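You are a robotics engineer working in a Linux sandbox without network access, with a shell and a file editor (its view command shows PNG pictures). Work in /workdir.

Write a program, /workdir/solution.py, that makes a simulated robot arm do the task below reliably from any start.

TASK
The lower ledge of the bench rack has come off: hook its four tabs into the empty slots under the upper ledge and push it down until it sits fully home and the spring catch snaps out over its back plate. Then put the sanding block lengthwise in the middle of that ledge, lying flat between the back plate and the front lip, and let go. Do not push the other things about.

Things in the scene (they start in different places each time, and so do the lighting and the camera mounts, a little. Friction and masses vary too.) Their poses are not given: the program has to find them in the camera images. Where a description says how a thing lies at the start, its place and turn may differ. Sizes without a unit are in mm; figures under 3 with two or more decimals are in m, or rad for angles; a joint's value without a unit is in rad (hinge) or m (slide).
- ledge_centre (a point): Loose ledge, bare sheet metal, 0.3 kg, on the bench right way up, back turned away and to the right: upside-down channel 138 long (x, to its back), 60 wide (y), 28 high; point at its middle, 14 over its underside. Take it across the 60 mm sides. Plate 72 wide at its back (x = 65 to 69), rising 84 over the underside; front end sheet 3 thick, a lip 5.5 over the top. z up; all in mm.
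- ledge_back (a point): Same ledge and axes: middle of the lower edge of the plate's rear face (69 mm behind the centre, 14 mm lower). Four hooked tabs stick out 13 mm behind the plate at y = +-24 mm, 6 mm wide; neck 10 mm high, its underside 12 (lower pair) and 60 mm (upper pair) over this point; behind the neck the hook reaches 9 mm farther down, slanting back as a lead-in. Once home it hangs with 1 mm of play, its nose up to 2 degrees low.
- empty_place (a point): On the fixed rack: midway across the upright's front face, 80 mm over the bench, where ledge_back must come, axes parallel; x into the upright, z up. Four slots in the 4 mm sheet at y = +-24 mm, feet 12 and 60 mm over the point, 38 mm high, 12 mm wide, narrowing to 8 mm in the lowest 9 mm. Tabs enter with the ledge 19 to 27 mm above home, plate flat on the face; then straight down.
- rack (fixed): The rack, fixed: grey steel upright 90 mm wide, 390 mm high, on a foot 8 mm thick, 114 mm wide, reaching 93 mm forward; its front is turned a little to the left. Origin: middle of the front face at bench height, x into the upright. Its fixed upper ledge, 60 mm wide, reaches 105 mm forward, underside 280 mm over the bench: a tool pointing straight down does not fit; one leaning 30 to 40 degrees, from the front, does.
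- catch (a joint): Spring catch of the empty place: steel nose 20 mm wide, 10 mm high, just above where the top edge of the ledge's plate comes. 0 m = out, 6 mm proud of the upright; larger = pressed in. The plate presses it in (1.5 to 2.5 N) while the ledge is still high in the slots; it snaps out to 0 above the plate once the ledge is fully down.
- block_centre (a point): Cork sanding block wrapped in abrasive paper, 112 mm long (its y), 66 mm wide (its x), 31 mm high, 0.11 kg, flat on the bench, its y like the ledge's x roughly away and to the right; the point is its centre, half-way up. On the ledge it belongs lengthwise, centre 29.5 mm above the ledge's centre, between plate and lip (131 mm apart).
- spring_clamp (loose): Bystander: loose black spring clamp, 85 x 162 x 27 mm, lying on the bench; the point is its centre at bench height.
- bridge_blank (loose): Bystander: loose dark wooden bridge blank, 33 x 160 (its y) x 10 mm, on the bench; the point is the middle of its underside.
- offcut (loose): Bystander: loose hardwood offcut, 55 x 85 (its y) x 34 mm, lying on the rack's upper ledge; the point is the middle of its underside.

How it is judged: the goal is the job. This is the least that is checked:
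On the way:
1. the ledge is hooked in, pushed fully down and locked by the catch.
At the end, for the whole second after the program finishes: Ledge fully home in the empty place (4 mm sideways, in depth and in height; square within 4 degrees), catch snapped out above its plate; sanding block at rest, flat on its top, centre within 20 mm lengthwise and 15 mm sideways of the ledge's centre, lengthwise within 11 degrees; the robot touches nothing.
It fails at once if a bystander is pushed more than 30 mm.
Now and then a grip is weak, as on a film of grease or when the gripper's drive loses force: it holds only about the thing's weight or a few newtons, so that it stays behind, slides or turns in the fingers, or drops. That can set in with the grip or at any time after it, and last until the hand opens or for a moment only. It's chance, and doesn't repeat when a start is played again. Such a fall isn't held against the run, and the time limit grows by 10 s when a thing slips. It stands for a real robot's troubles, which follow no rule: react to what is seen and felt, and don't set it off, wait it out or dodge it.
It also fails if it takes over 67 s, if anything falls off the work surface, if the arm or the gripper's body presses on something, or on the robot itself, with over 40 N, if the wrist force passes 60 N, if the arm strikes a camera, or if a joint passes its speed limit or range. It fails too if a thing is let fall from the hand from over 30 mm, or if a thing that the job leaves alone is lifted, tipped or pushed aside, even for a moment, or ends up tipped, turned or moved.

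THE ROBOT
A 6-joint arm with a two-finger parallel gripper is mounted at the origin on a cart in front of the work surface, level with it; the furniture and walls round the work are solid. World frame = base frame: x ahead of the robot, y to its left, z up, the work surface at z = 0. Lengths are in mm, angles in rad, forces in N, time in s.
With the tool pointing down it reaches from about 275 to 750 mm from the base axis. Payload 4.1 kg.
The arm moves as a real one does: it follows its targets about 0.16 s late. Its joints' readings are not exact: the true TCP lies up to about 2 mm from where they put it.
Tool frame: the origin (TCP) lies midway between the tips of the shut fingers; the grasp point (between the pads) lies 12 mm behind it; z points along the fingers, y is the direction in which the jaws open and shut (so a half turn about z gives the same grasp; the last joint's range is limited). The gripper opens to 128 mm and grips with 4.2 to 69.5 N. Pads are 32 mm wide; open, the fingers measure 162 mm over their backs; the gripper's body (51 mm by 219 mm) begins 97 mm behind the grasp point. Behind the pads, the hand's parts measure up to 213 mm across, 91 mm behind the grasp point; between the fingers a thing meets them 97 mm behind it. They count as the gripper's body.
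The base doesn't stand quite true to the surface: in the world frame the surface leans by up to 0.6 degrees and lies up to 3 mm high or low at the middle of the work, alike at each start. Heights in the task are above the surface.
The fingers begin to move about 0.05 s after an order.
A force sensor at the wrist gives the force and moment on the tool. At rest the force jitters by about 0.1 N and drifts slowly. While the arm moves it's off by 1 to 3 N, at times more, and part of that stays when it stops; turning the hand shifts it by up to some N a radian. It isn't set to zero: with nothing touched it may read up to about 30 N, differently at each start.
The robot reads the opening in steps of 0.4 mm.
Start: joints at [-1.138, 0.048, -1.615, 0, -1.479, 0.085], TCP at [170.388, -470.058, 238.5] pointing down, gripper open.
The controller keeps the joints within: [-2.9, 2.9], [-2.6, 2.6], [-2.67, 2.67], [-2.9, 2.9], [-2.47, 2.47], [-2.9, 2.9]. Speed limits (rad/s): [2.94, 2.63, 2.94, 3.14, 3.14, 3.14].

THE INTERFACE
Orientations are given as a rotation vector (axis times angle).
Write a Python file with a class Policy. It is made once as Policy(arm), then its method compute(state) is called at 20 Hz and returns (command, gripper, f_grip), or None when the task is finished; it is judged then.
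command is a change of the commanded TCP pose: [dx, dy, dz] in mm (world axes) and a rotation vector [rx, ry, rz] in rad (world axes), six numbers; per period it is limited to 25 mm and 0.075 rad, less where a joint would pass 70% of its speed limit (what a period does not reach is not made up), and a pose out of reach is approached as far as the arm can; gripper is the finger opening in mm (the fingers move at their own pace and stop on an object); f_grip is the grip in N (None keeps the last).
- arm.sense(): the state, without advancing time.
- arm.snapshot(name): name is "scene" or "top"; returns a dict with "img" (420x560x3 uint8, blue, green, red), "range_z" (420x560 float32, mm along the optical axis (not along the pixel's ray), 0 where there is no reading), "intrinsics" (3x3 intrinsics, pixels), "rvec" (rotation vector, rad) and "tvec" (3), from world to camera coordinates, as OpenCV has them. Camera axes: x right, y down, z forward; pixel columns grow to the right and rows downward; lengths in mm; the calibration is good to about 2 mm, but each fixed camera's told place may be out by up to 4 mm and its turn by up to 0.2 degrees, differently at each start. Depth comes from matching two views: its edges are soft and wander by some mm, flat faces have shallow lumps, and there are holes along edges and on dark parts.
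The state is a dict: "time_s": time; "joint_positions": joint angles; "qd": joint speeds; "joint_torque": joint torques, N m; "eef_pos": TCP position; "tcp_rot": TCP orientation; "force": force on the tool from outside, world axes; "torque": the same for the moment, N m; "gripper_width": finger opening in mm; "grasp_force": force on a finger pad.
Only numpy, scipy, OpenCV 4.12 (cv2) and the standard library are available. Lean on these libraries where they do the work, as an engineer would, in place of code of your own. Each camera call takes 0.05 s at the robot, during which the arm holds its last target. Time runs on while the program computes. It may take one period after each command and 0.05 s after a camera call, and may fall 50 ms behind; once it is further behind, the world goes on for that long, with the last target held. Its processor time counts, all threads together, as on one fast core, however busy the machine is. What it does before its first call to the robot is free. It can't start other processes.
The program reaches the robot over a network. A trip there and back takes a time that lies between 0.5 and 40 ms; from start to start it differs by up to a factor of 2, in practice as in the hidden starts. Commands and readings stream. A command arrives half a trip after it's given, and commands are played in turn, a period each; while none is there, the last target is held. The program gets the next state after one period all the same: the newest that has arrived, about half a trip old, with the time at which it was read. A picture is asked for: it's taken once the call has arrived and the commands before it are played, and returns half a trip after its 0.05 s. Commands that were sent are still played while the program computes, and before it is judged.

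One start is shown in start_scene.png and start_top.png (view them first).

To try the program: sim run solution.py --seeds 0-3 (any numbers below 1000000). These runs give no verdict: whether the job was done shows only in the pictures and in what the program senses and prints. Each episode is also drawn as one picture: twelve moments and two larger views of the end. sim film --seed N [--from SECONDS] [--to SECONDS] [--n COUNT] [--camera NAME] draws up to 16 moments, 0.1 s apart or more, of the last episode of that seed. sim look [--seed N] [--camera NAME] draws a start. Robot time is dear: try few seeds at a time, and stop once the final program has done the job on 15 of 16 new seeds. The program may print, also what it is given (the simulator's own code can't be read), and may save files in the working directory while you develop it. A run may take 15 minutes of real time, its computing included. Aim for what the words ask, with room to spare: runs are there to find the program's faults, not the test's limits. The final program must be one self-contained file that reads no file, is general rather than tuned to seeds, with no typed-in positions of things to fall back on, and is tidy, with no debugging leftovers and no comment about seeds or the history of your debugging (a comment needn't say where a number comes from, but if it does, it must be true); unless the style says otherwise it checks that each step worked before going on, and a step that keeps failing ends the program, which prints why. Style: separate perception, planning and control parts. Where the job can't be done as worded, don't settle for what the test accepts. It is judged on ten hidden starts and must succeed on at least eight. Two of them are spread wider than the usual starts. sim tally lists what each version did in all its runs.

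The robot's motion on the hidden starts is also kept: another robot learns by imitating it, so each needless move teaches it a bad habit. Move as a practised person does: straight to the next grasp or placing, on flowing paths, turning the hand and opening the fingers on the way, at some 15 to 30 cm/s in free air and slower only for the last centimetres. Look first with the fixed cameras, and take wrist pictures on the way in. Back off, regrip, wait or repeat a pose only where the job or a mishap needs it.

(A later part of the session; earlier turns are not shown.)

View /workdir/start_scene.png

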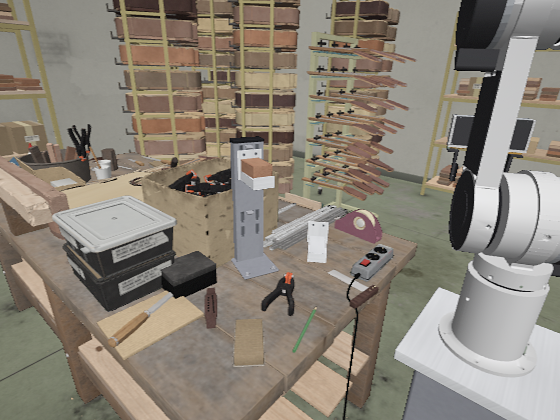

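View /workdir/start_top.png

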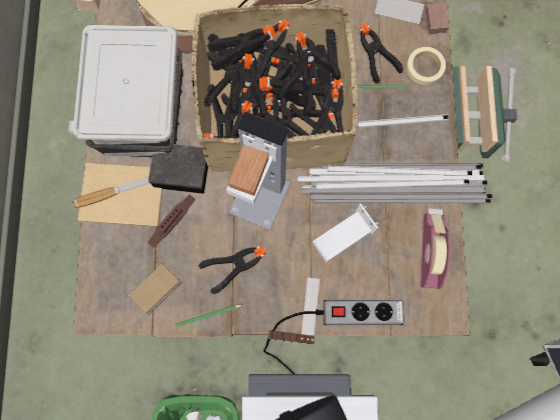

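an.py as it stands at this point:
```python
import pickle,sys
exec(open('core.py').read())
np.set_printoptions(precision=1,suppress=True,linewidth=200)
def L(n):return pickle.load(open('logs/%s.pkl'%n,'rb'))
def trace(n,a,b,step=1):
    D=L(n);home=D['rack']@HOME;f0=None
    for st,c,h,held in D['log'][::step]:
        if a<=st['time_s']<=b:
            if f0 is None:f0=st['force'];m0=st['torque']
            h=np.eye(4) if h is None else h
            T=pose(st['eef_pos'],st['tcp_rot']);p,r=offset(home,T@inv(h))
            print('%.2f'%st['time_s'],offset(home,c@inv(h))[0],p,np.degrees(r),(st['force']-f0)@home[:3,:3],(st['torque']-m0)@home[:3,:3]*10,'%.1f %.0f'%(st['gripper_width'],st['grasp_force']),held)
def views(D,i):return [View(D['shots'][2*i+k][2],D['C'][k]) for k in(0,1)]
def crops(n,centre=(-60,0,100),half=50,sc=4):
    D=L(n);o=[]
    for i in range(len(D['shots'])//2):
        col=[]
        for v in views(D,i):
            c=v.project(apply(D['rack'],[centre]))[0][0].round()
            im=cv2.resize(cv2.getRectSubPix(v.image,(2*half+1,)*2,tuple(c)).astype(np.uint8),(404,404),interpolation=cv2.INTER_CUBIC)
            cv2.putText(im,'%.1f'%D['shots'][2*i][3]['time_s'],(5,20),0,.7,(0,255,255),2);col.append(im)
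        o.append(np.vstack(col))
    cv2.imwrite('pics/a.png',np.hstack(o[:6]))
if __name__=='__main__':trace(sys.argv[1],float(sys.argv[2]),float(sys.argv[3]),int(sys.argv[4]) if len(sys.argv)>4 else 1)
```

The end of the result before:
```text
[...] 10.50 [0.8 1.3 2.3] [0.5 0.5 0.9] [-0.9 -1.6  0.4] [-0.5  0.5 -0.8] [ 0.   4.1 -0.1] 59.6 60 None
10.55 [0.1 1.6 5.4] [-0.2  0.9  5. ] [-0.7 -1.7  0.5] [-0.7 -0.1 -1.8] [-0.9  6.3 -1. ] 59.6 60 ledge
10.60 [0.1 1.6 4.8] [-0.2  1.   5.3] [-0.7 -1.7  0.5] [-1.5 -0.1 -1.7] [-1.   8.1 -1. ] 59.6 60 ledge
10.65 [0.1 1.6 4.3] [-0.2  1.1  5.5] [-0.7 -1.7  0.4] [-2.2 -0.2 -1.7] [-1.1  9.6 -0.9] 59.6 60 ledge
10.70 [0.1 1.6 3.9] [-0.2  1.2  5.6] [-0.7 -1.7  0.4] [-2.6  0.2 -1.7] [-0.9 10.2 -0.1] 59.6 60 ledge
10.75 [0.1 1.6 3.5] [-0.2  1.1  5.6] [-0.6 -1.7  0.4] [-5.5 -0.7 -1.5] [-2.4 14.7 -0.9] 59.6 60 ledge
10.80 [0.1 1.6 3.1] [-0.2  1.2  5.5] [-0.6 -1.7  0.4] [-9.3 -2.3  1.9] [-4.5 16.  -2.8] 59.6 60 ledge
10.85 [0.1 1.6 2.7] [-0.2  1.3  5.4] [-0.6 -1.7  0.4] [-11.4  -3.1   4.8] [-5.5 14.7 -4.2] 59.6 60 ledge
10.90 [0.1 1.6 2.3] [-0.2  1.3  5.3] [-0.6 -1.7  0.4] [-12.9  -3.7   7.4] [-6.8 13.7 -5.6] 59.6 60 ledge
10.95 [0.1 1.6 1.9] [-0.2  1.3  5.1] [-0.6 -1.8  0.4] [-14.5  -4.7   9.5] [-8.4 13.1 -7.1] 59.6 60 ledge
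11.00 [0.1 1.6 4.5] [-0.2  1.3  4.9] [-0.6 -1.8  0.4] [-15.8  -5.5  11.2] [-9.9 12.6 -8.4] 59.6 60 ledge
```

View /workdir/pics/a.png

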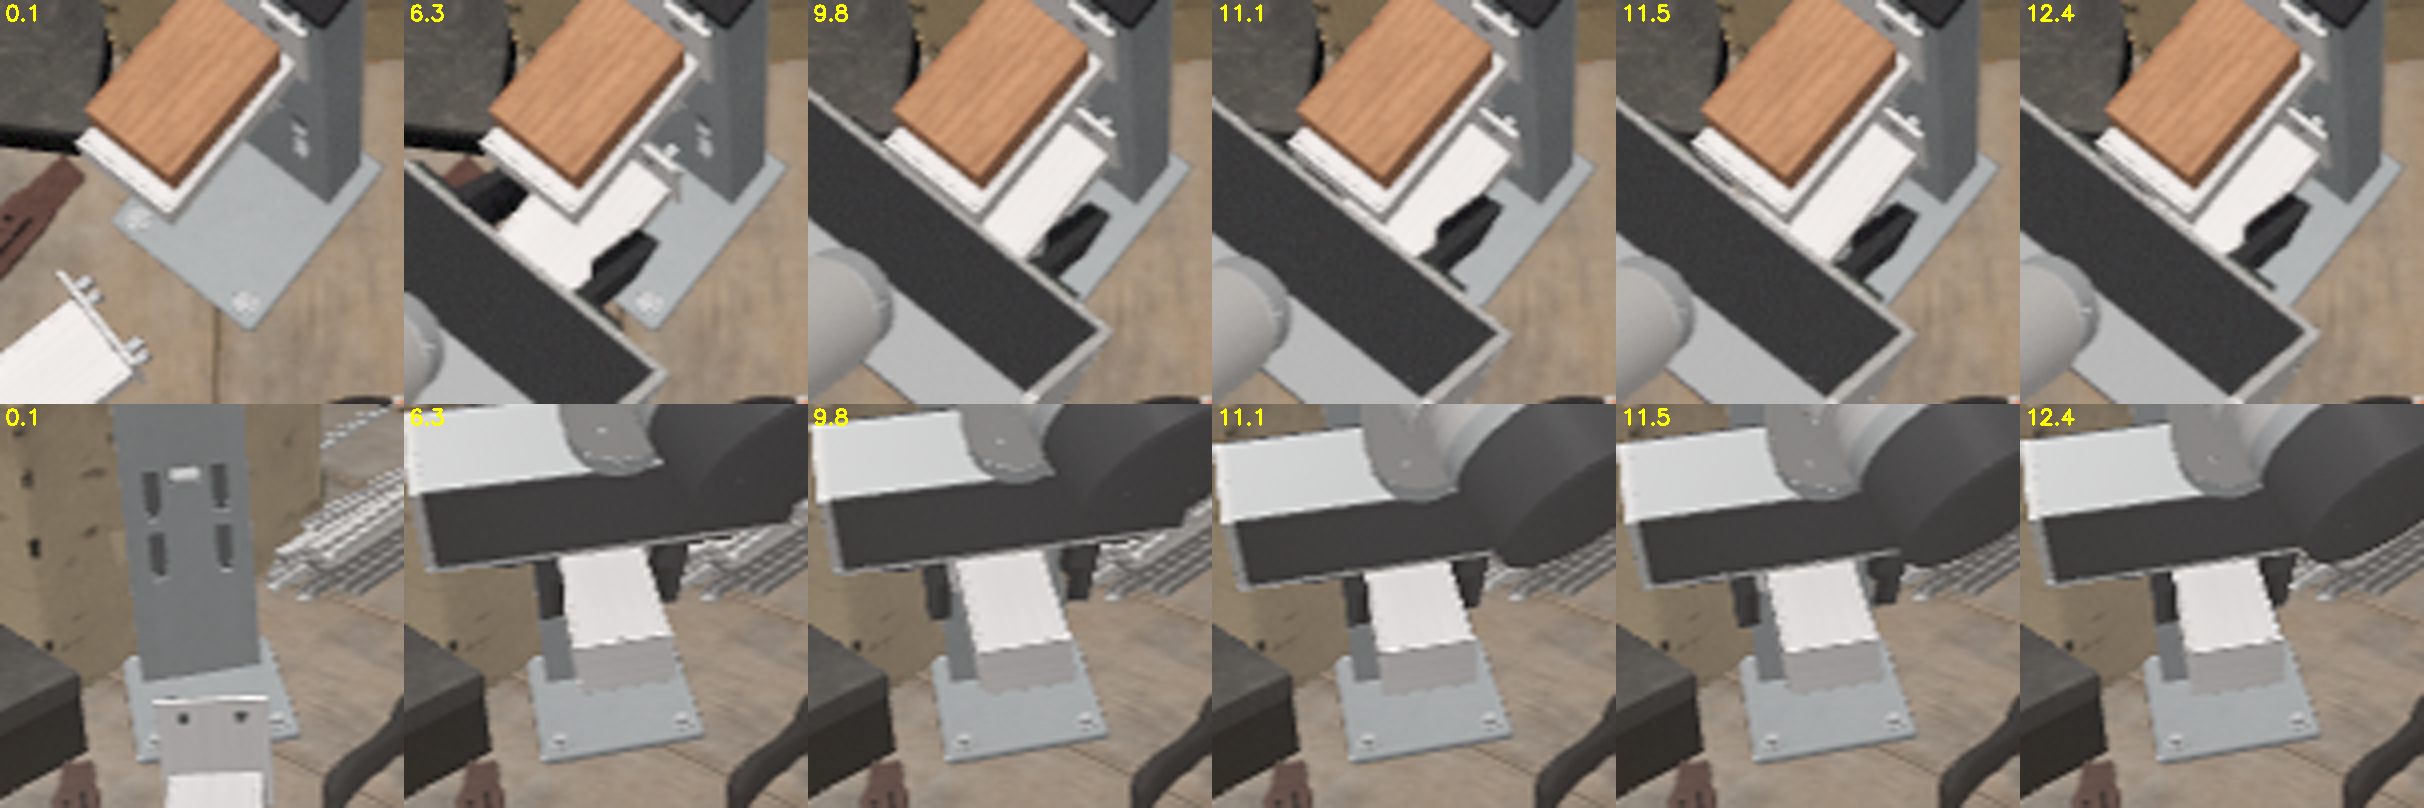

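```bash
cd /workdir; cat > src/x2.py <<'E'

def push_home(self, zero):
    robot=self.robot;rise=self.ledge_error()[2]
    yield from robot.probe(-self.up,(rise - 8, rise - 3, rise + 5),(24,8,8),zero,8)
    base=robot.target;R=self.rack[:3,:3];prev=np.zeros(3)
    for tgt in [(0,0,-1),(-.8,0,-1),(-.8,-2.5,-1),(-.8,0,-1),(-.8,2.5,-1),(-.8,0,-1),(-1.6,0,-2),(-2.4,0,-3.2),(-3,0,-4.2),(-2,0,-2)]:
        for a in np.linspace(0,1,13)[1:]:
            yield from robot.step(moved(base,R@(prev+(tgt-prev)*a)))
        yield from robot.wait(.3);prev=np.array(tgt,float)
        print(tgt,self.ledge_error().round(1),((robot.force-zero)@R).round(1))
    yield from robot.release(80)
    self.find_hung_ledge(self.look())
    yield from robot.move([drawn_back(robot.target,60),moved(drawn_back(robot.target,60),(-30,-200,0))]);yield from robot.wait(.4)
    v=self.look();self.find_hung_ledge(v);self.vision.catch_seen_in(v)
    raise Failure('end')
Task.push_home=push_home
E
cat dev.py src/x2.py > exp.py; sim run exp.py --seeds 0-1
```

```text
seed 0: stopped at 19.79 s: the arm or the gripper's body pressed on something with over 40 N (gripper body/arm wrist3 on rack_c60) (19.79 s, 0.4 s of it while the program computed)
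  peaks (forces smoothed over 0.04 s; joint_speed as a share of its limit): {'wrist_N': 40.42, 'joint_speed': 0.36}
  printed:
    {'ledge': (631, 24), 'block': (437, 70), 'rack': (495, 17)} [-3.16155659 -1.30983283 -0.08432151]
    grasp [1. 1. 1. 1. 1. 1. 1. 1. 1. 1. 1. 1. 1. 1. 1. 1.]
    locate ledge (325, 20) [ 1.105  0.576 -0.298] [-0.001 -0.004 -0.   ]
    hold ledge [1.1 0.2] [ 0.9  0.3 -1. ]
    enter True [-0.9  0.2 23.4]
    (0, 0, -1) [-1.   0.9  3.7] [-20.   -5.6  12.8]
    (-0.8, 0, -1) [-1.   0.9  3.7] [-13.5  -4.2  10.9]
    (-0.8, -2.5, -1) [-1.4 -1.9  2.5] [-1.9  3.  -1.9]
    (-0.8, 0, -1) [-1.  -1.   2.2] [-5.4 -1.  -0.7]
    (-0.8, 2.5, -1) [-1.1  0.1  2. ] [-9.5 -6.5  2.5]
    (-0.8, 0, -1) [-1.4  0.1  2.8] [-2.  -0.8 -1.7]
    (-1.6, 0, -2) [-2.1 -0.1  1.6] [-1.9  0.  -1.1]
    (-2.4, 0, -3.2) [-2.5  0.   1. ] [-0.2 -0.9  4. ]
    (-3, 0, -4.2) [-2.6  0.1  0.7] [ 4.  -2.2 10.4]
    (-2, 0, -2) [-2.8 -0.   1. ] [ 3.1 -1.6  4.7]
    hung (329, 9) [-0.1  0.2  2. ] [-0.7 -2.9  0.5]
seed 1: ran (21.98 s, 0.46 s of it while the program computed)
  peaks (forces smoothed over 0.04 s; joint_speed as a share of its limit): {'wrist_N': 29.42, 'joint_speed': 0.34}
  printed:
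    {'ledge': (645, 40), 'block': (474, 49), 'rack': (531, 22)} [ 3.01122254 -2.25396557  0.12637112]
    grasp [1. 1. 1. 1. 1. 1. 1. 1. 1. 1. 1. 1. 1. 1. 1. 1.]
    locate ledge (299, 15) [0.735 4.22  1.615] [-0.001 -0.009  0.   ]
    hold ledge [1.3 0.5] [0.7 4.2 0.9]
    enter True [ 3.   0.1 23.4]
    (0, 0, -1) [3.1 0.1 4.5] [-20.8  -5.1  14.4]
    (-0.8, 0, -1) [3.  0.1 4.4] [-17.8  -3.9  15.4]
    (-0.8, -2.5, -1) [ 3.  -1.2  4.6] [1.3 5.1 6.7]
    (-0.8, 0, -1) [ 3.  -1.3  4.5] [-11.6  -1.4  14. ]
    (-0.8, 2.5, -1) [ 3.1 -0.9  4.1] [-14.2  -7.5  16.8]
    (-0.8, 0, -1) [ 3.  -0.9  4.2] [ 2.  -0.3  8.5]
    (-1.6, 0, -2) [ 3.  -0.8  4.1] [-0.8 -0.8 14.6]
    (-2.4, 0, -3.2) [ 3.  -0.8  4.1] [ 3.7 -1.6 16. ]
    (-3, 0, -4.2) [ 3.  -0.8  4.1] [ 5.8 -2.5 18.7]
    (-2, 0, -2) [ 3.  -0.8  4.2] [11.6 -1.7 10.8]
    hung (300, 7) [-0.2 -1.6  0.9] [-0.7 -2.6 -0. ]
    hung (541, 19) [ 1.1 -1.3  1.3] [-0.6 -3.1  0.3]
    catch 179.46666 180.2
    Stopped: end
    log 13fb [array([ 579., -153.]), array([446., 301.])]
seed 0 drawn, picture: /workdir/pics/film_18_0.png
seed 1 drawn, picture: /workdir/pics/film_18_1.png
2 run
```

```bash
cd /workdir; python3 an.py 13fb 5.6 9.9 2; cat > t10.py <<'E'
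from an import *
D=L('13fb');im=np.full((900,1400,3),255,np.uint8)
for i in(1,2,3):
  for k,v in enumerate(views(D,i)):
    st=D['shots'][2*i+k][3];P=apply(inv(pose(st['eef_pos'],st['tcp_rot'])),v.cloud()[0])
    P=P[(np.abs(P[:,0])<110)&(np.abs(P[:,1])<130)&(P[:,2]>-430)&(P[:,2]<10)]
    if i==3:
      for p in P:
        cv2.circle(im,(int(300+2*p[0]),int(880+2*p[2])),1,(255*k,0,255-255*k),-1);cv2.circle(im,(int(950+2*p[1]),int(880+2*p[2])),1,(255*k,0,255-255*k),-1)
for z in range(0,450,50):cv2.line(im,(0,880-2*z),(1400,880-2*z),(0,180,0))
for x in range(-100,101,50):
    for c in(300,950):cv2.line(im,(c+2*x,0),(c+2*x,900),(0,180,0))
cv2.imwrite('pics/a.png',im)
E
python3 t10.py
```

View /workdir/pics/a.png

```text
5.62 [-33.1  -0.   23.5] [-51.  -12.8  24.2] [ 0.1  0.  -1.1] [0. 0. 0.] [0. 0. 0.] 59.6 60 ledge
5.72 [-32.    0.   23.5] [-41.8  -3.4  23.9] [ 0.1  0.  -0.4] [ 1.2 -0.2 -0.4] [-0.3 -0.6 -0.1] 59.6 60 ledge
5.83 [-30.5   3.9  24.3] [-34.1   2.3  24.3] [-0.  -0.  -0.3] [ 1.8 -1.4 -0.4] [-1.3 -0.9 -0.9] 59.6 60 ledge
6.06 [-25.2   2.1  23.9] [-31.5   2.7  24.9] [-0.  -0.1 -0.1] [ 1.1 -1.8  0.1] [-1.6 -0.3 -1.2] 59.6 60 ledge
6.16 [-20.7   0.7  23.7] [-30.6   3.7  25.3] [ 0.1 -0.1  0.1] [ 0.4 -1.1 -0.4] [-1.3  0.4 -1. ] 59.6 60 ledge
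6.26 [-17.8   0.2  23.5] [-26.6   3.2  25.5] [ 0.1 -0.1  0.1] [ 0.7 -0.9  0.5] [-1.4 -0.2 -0.9] 59.6 60 ledge
6.36 [-16.   -0.   23.5] [-21.7   1.2  24.7] [ 0.1 -0.1 -0. ] [ 1.1 -1.5 -0.4] [-1.7 -0.5 -1.2] 59.6 60 ledge
6.46 [-14.9  -0.   23.5] [-18.2  -0.3  23.7] [-0.  -0.  -0.1] [ 1.3 -1.7 -0.5] [-1.8 -0.4 -1.2] 59.6 60 ledge
6.56 [-13.8   0.   23.5] [-16.3  -0.6  23.4] [-0.  -0.  -0.1] [ 1.4 -1.3 -0.2] [-1.7 -0.3 -1.1] 59.6 60 ledge
6.66 [-12.6  -0.   23.5] [-15.1  -0.3  23.5] [-0. -0. -0.] [ 1.1 -1.6 -0.2] [-1.6 -0.2 -1.1] 59.6 60 ledge
6.76 [-11.5   0.   23.5] [-14.1   0.1  23.8] [ 0. -0.  0.] [ 1.1 -1.6  0.1] [-1.6 -0.2 -1. ] 59.6 60 ledge
6.86 [-10.3   0.   23.5] [-12.9   0.2  23.9] [ 0. -0.  0.] [ 1.  -1.  -0.2] [-1.6 -0.2 -1. ] 59.6 60 ledge
6.96 [-9.1  0.  23.5] [-11.7   0.1  23.8] [ 0. -0.  0.] [ 0.7 -1.3  0.1] [-1.6 -0.2 -1.1] 59.6 60 ledge
7.06 [-7.8  0.  23.5] [-10.5   0.   23.7] [-0. -0.  0.] [ 1.4 -1.6 -0.4] [-1.6 -0.1 -1.1] 59.6 60 ledge
7.16 [-6.6  0.  23.5] [-9.3 -0.1 23.7] [-0. -0.  0.] [ 0.7 -1.4 -0.3] [-1.5 -0.2 -1.2] 59.6 60 ledge
7.26 [-5.3  0.  23.5] [-8.  -0.1 23.7] [-0. -0.  0.] [ 1.  -1.9 -0.2] [-1.7 -0.2 -1.1] 59.6 60 ledge
7.36 [-4.   0.  23.5] [-6.8 -0.1 23.7] [-0. -0. -0.] [ 0.6 -2.   0.2] [-1.6 -0.3 -1.2] 59.6 60 ledge
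7.46 [-2.9  0.  23.5] [-5.6  0.  23.7] [-0. -0.  0.] [-0.6 -1.6  0.3] [-1.4  2.1 -0.8] 59.6 60 ledge
7.56 [-2.   0.  23.5] [-4.3  0.  23.7] [-0. -0.  0.] [-0.9 -1.7 -0.3] [-1.3  2.4 -0.6] 59.6 60 ledge
7.66 [-1.2  0.  23.5] [-3.2  0.  23.6] [-0. -0.  0.] [-1.  -1.7 -0.1] [-1.1  2.9 -0.5] 59.6 60 ledge
7.76 [-0.4  0.  23.5] [-2.3 -0.  23.6] [-0. -0.  0.] [-0.5 -1.7  0. ] [-1.3  3.1 -0.7] 59.6 60 ledge
7.86 [ 0.4  0.  23.5] [-1.4 -0.1 23.6] [-0. -0. -0.] [-0.9 -1.5 -0.5] [-1.5  3.3 -0.8] 59.6 60 ledge
7.96 [ 1.2  0.  23.5] [-0.6 -0.1 23.6] [-0. -0. -0.] [-0.6 -1.6 -0.4] [-1.5  3.3 -1.1] 59.6 60 ledge
8.06 [ 2.  -0.  23.5] [ 0.2 -0.1 23.7] [-0. -0.  0.] [-3.2 -1.8  0.3] [-2.3  6.  -1.3] 59.6 60 ledge
8.16 [ 2.8  0.  23.5] [ 0.9 -0.1 23.7] [-0. -0.  0.] [-2.8 -1.8  0.4] [-2.6  6.4 -1.5] 59.6 60 ledge
8.26 [ 3.6  0.  23.5] [ 1.8 -0.1 23.7] [-0. -0.  0.] [-3.6 -2.2  0.4] [-2.6  7.  -1.7] 59.6 60 ledge
8.36 [ 4.   0.  23.5] [ 2.6 -0.  23.7] [-0. -0.  0.] [-3.8 -2.4  0.5] [-2.5  7.3 -1.6] 59.6 60 ledge
8.46 [ 3.3 -0.  22.3] [ 3.   0.1 23.4] [0. 0. 0.] [-15.1  -2.5   2.6] [-3.2 25.8 -1.7] 59.6 60 ledge
8.56 [ 3.3 -0.  19.9] [ 2.9  0.2 23. ] [-0.  0.  0.] [-14.5  -2.6   2.7] [-3.2 24.7 -1.8] 59.6 60 ledge
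8.66 [ 3.3 -0.  17.5] [ 2.9  0.4 22.6] [ 0.1  0.  -0. ] [-13.2  -3.1   2.2] [-4.1 22.6 -2.5] 59.6 60 ledge
8.76 [ 3.3  0.  15.1] [ 2.9  1.  21. ] [0.1 0.  0. ] [-11.6  -1.9   2.3] [-2.4 20.3 -1.1] 59.6 60 ledge
8.86 [ 3.3 -0.  12.7] [ 2.9  1.1 18.5] [0.1 0.  0.1] [-10.2  -2.1   2.4] [-1.7 17.6 -0.7] 59.6 60 ledge
8.96 [ 3.3  0.  10.3] [ 2.9  1.  16. ] [0.1 0.  0. ] [-10.2  -1.7   1.7] [-1.6 17.1 -0.7] 59.6 60 ledge
9.06 [3.3 0.  7.9] [ 2.9  1.  13.6] [0.1 0.  0. ] [-9.1 -1.7  1.8] [-1.7 17.5 -0.7] 59.6 60 ledge
9.16 [3.3 0.  5.8] [ 2.9  1.  11.2] [0.1 0.  0. ] [-10.6  -2.2   4.1] [-2.2 17.2 -1.1] 59.6 60 ledge
9.26 [3.3 0.  4.3] [2.9 0.6 8.8] [ 0.1  0.  -0. ] [-10.6  -3.9   2.8] [-5.2 18.2 -4.5] 59.6 60 ledge
9.36 [3.3 0.  3.2] [2.9 0.2 6.4] [ 0.  0. -0.] [-9.7 -3.9  2.3] [-4.5 17.  -3.5] 59.6 60 ledge
9.46 [ 3.3 -0.   4.6] [3.  0.2 4.9] [-0.  0. -0.] [-18.   -5.6  12.2] [-8.  19.1 -5.8] 59.6 60 ledge
9.56 [ 3.3 -0.   4.4] [3.1 0.2 4.5] [-0. -0. -0.] [-24.9  -7.   18.6] [-10.8  24.6  -7.6] 59.6 60 ledge
9.66 [ 3.3 -0.   4.3] [3.1 0.1 4.5] [-0. -0. -0.] [-21.6  -6.9  14.5] [-10.2  24.3  -7.1] 59.6 60 ledge
9.76 [3.3 0.  4.1] [3.1 0.2 4.5] [-0. -0. -0.] [-20.2  -7.   12.2] [-10.5  25.3  -7.8] 59.6 60 ledge
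9.86 [ 3.3 -0.   3.9] [3.1 0.1 4.5] [-0. -0. -0.] [-20.3  -6.9  12.2] [-10.5  25.2  -7.8] 59.6 60 ledge
```

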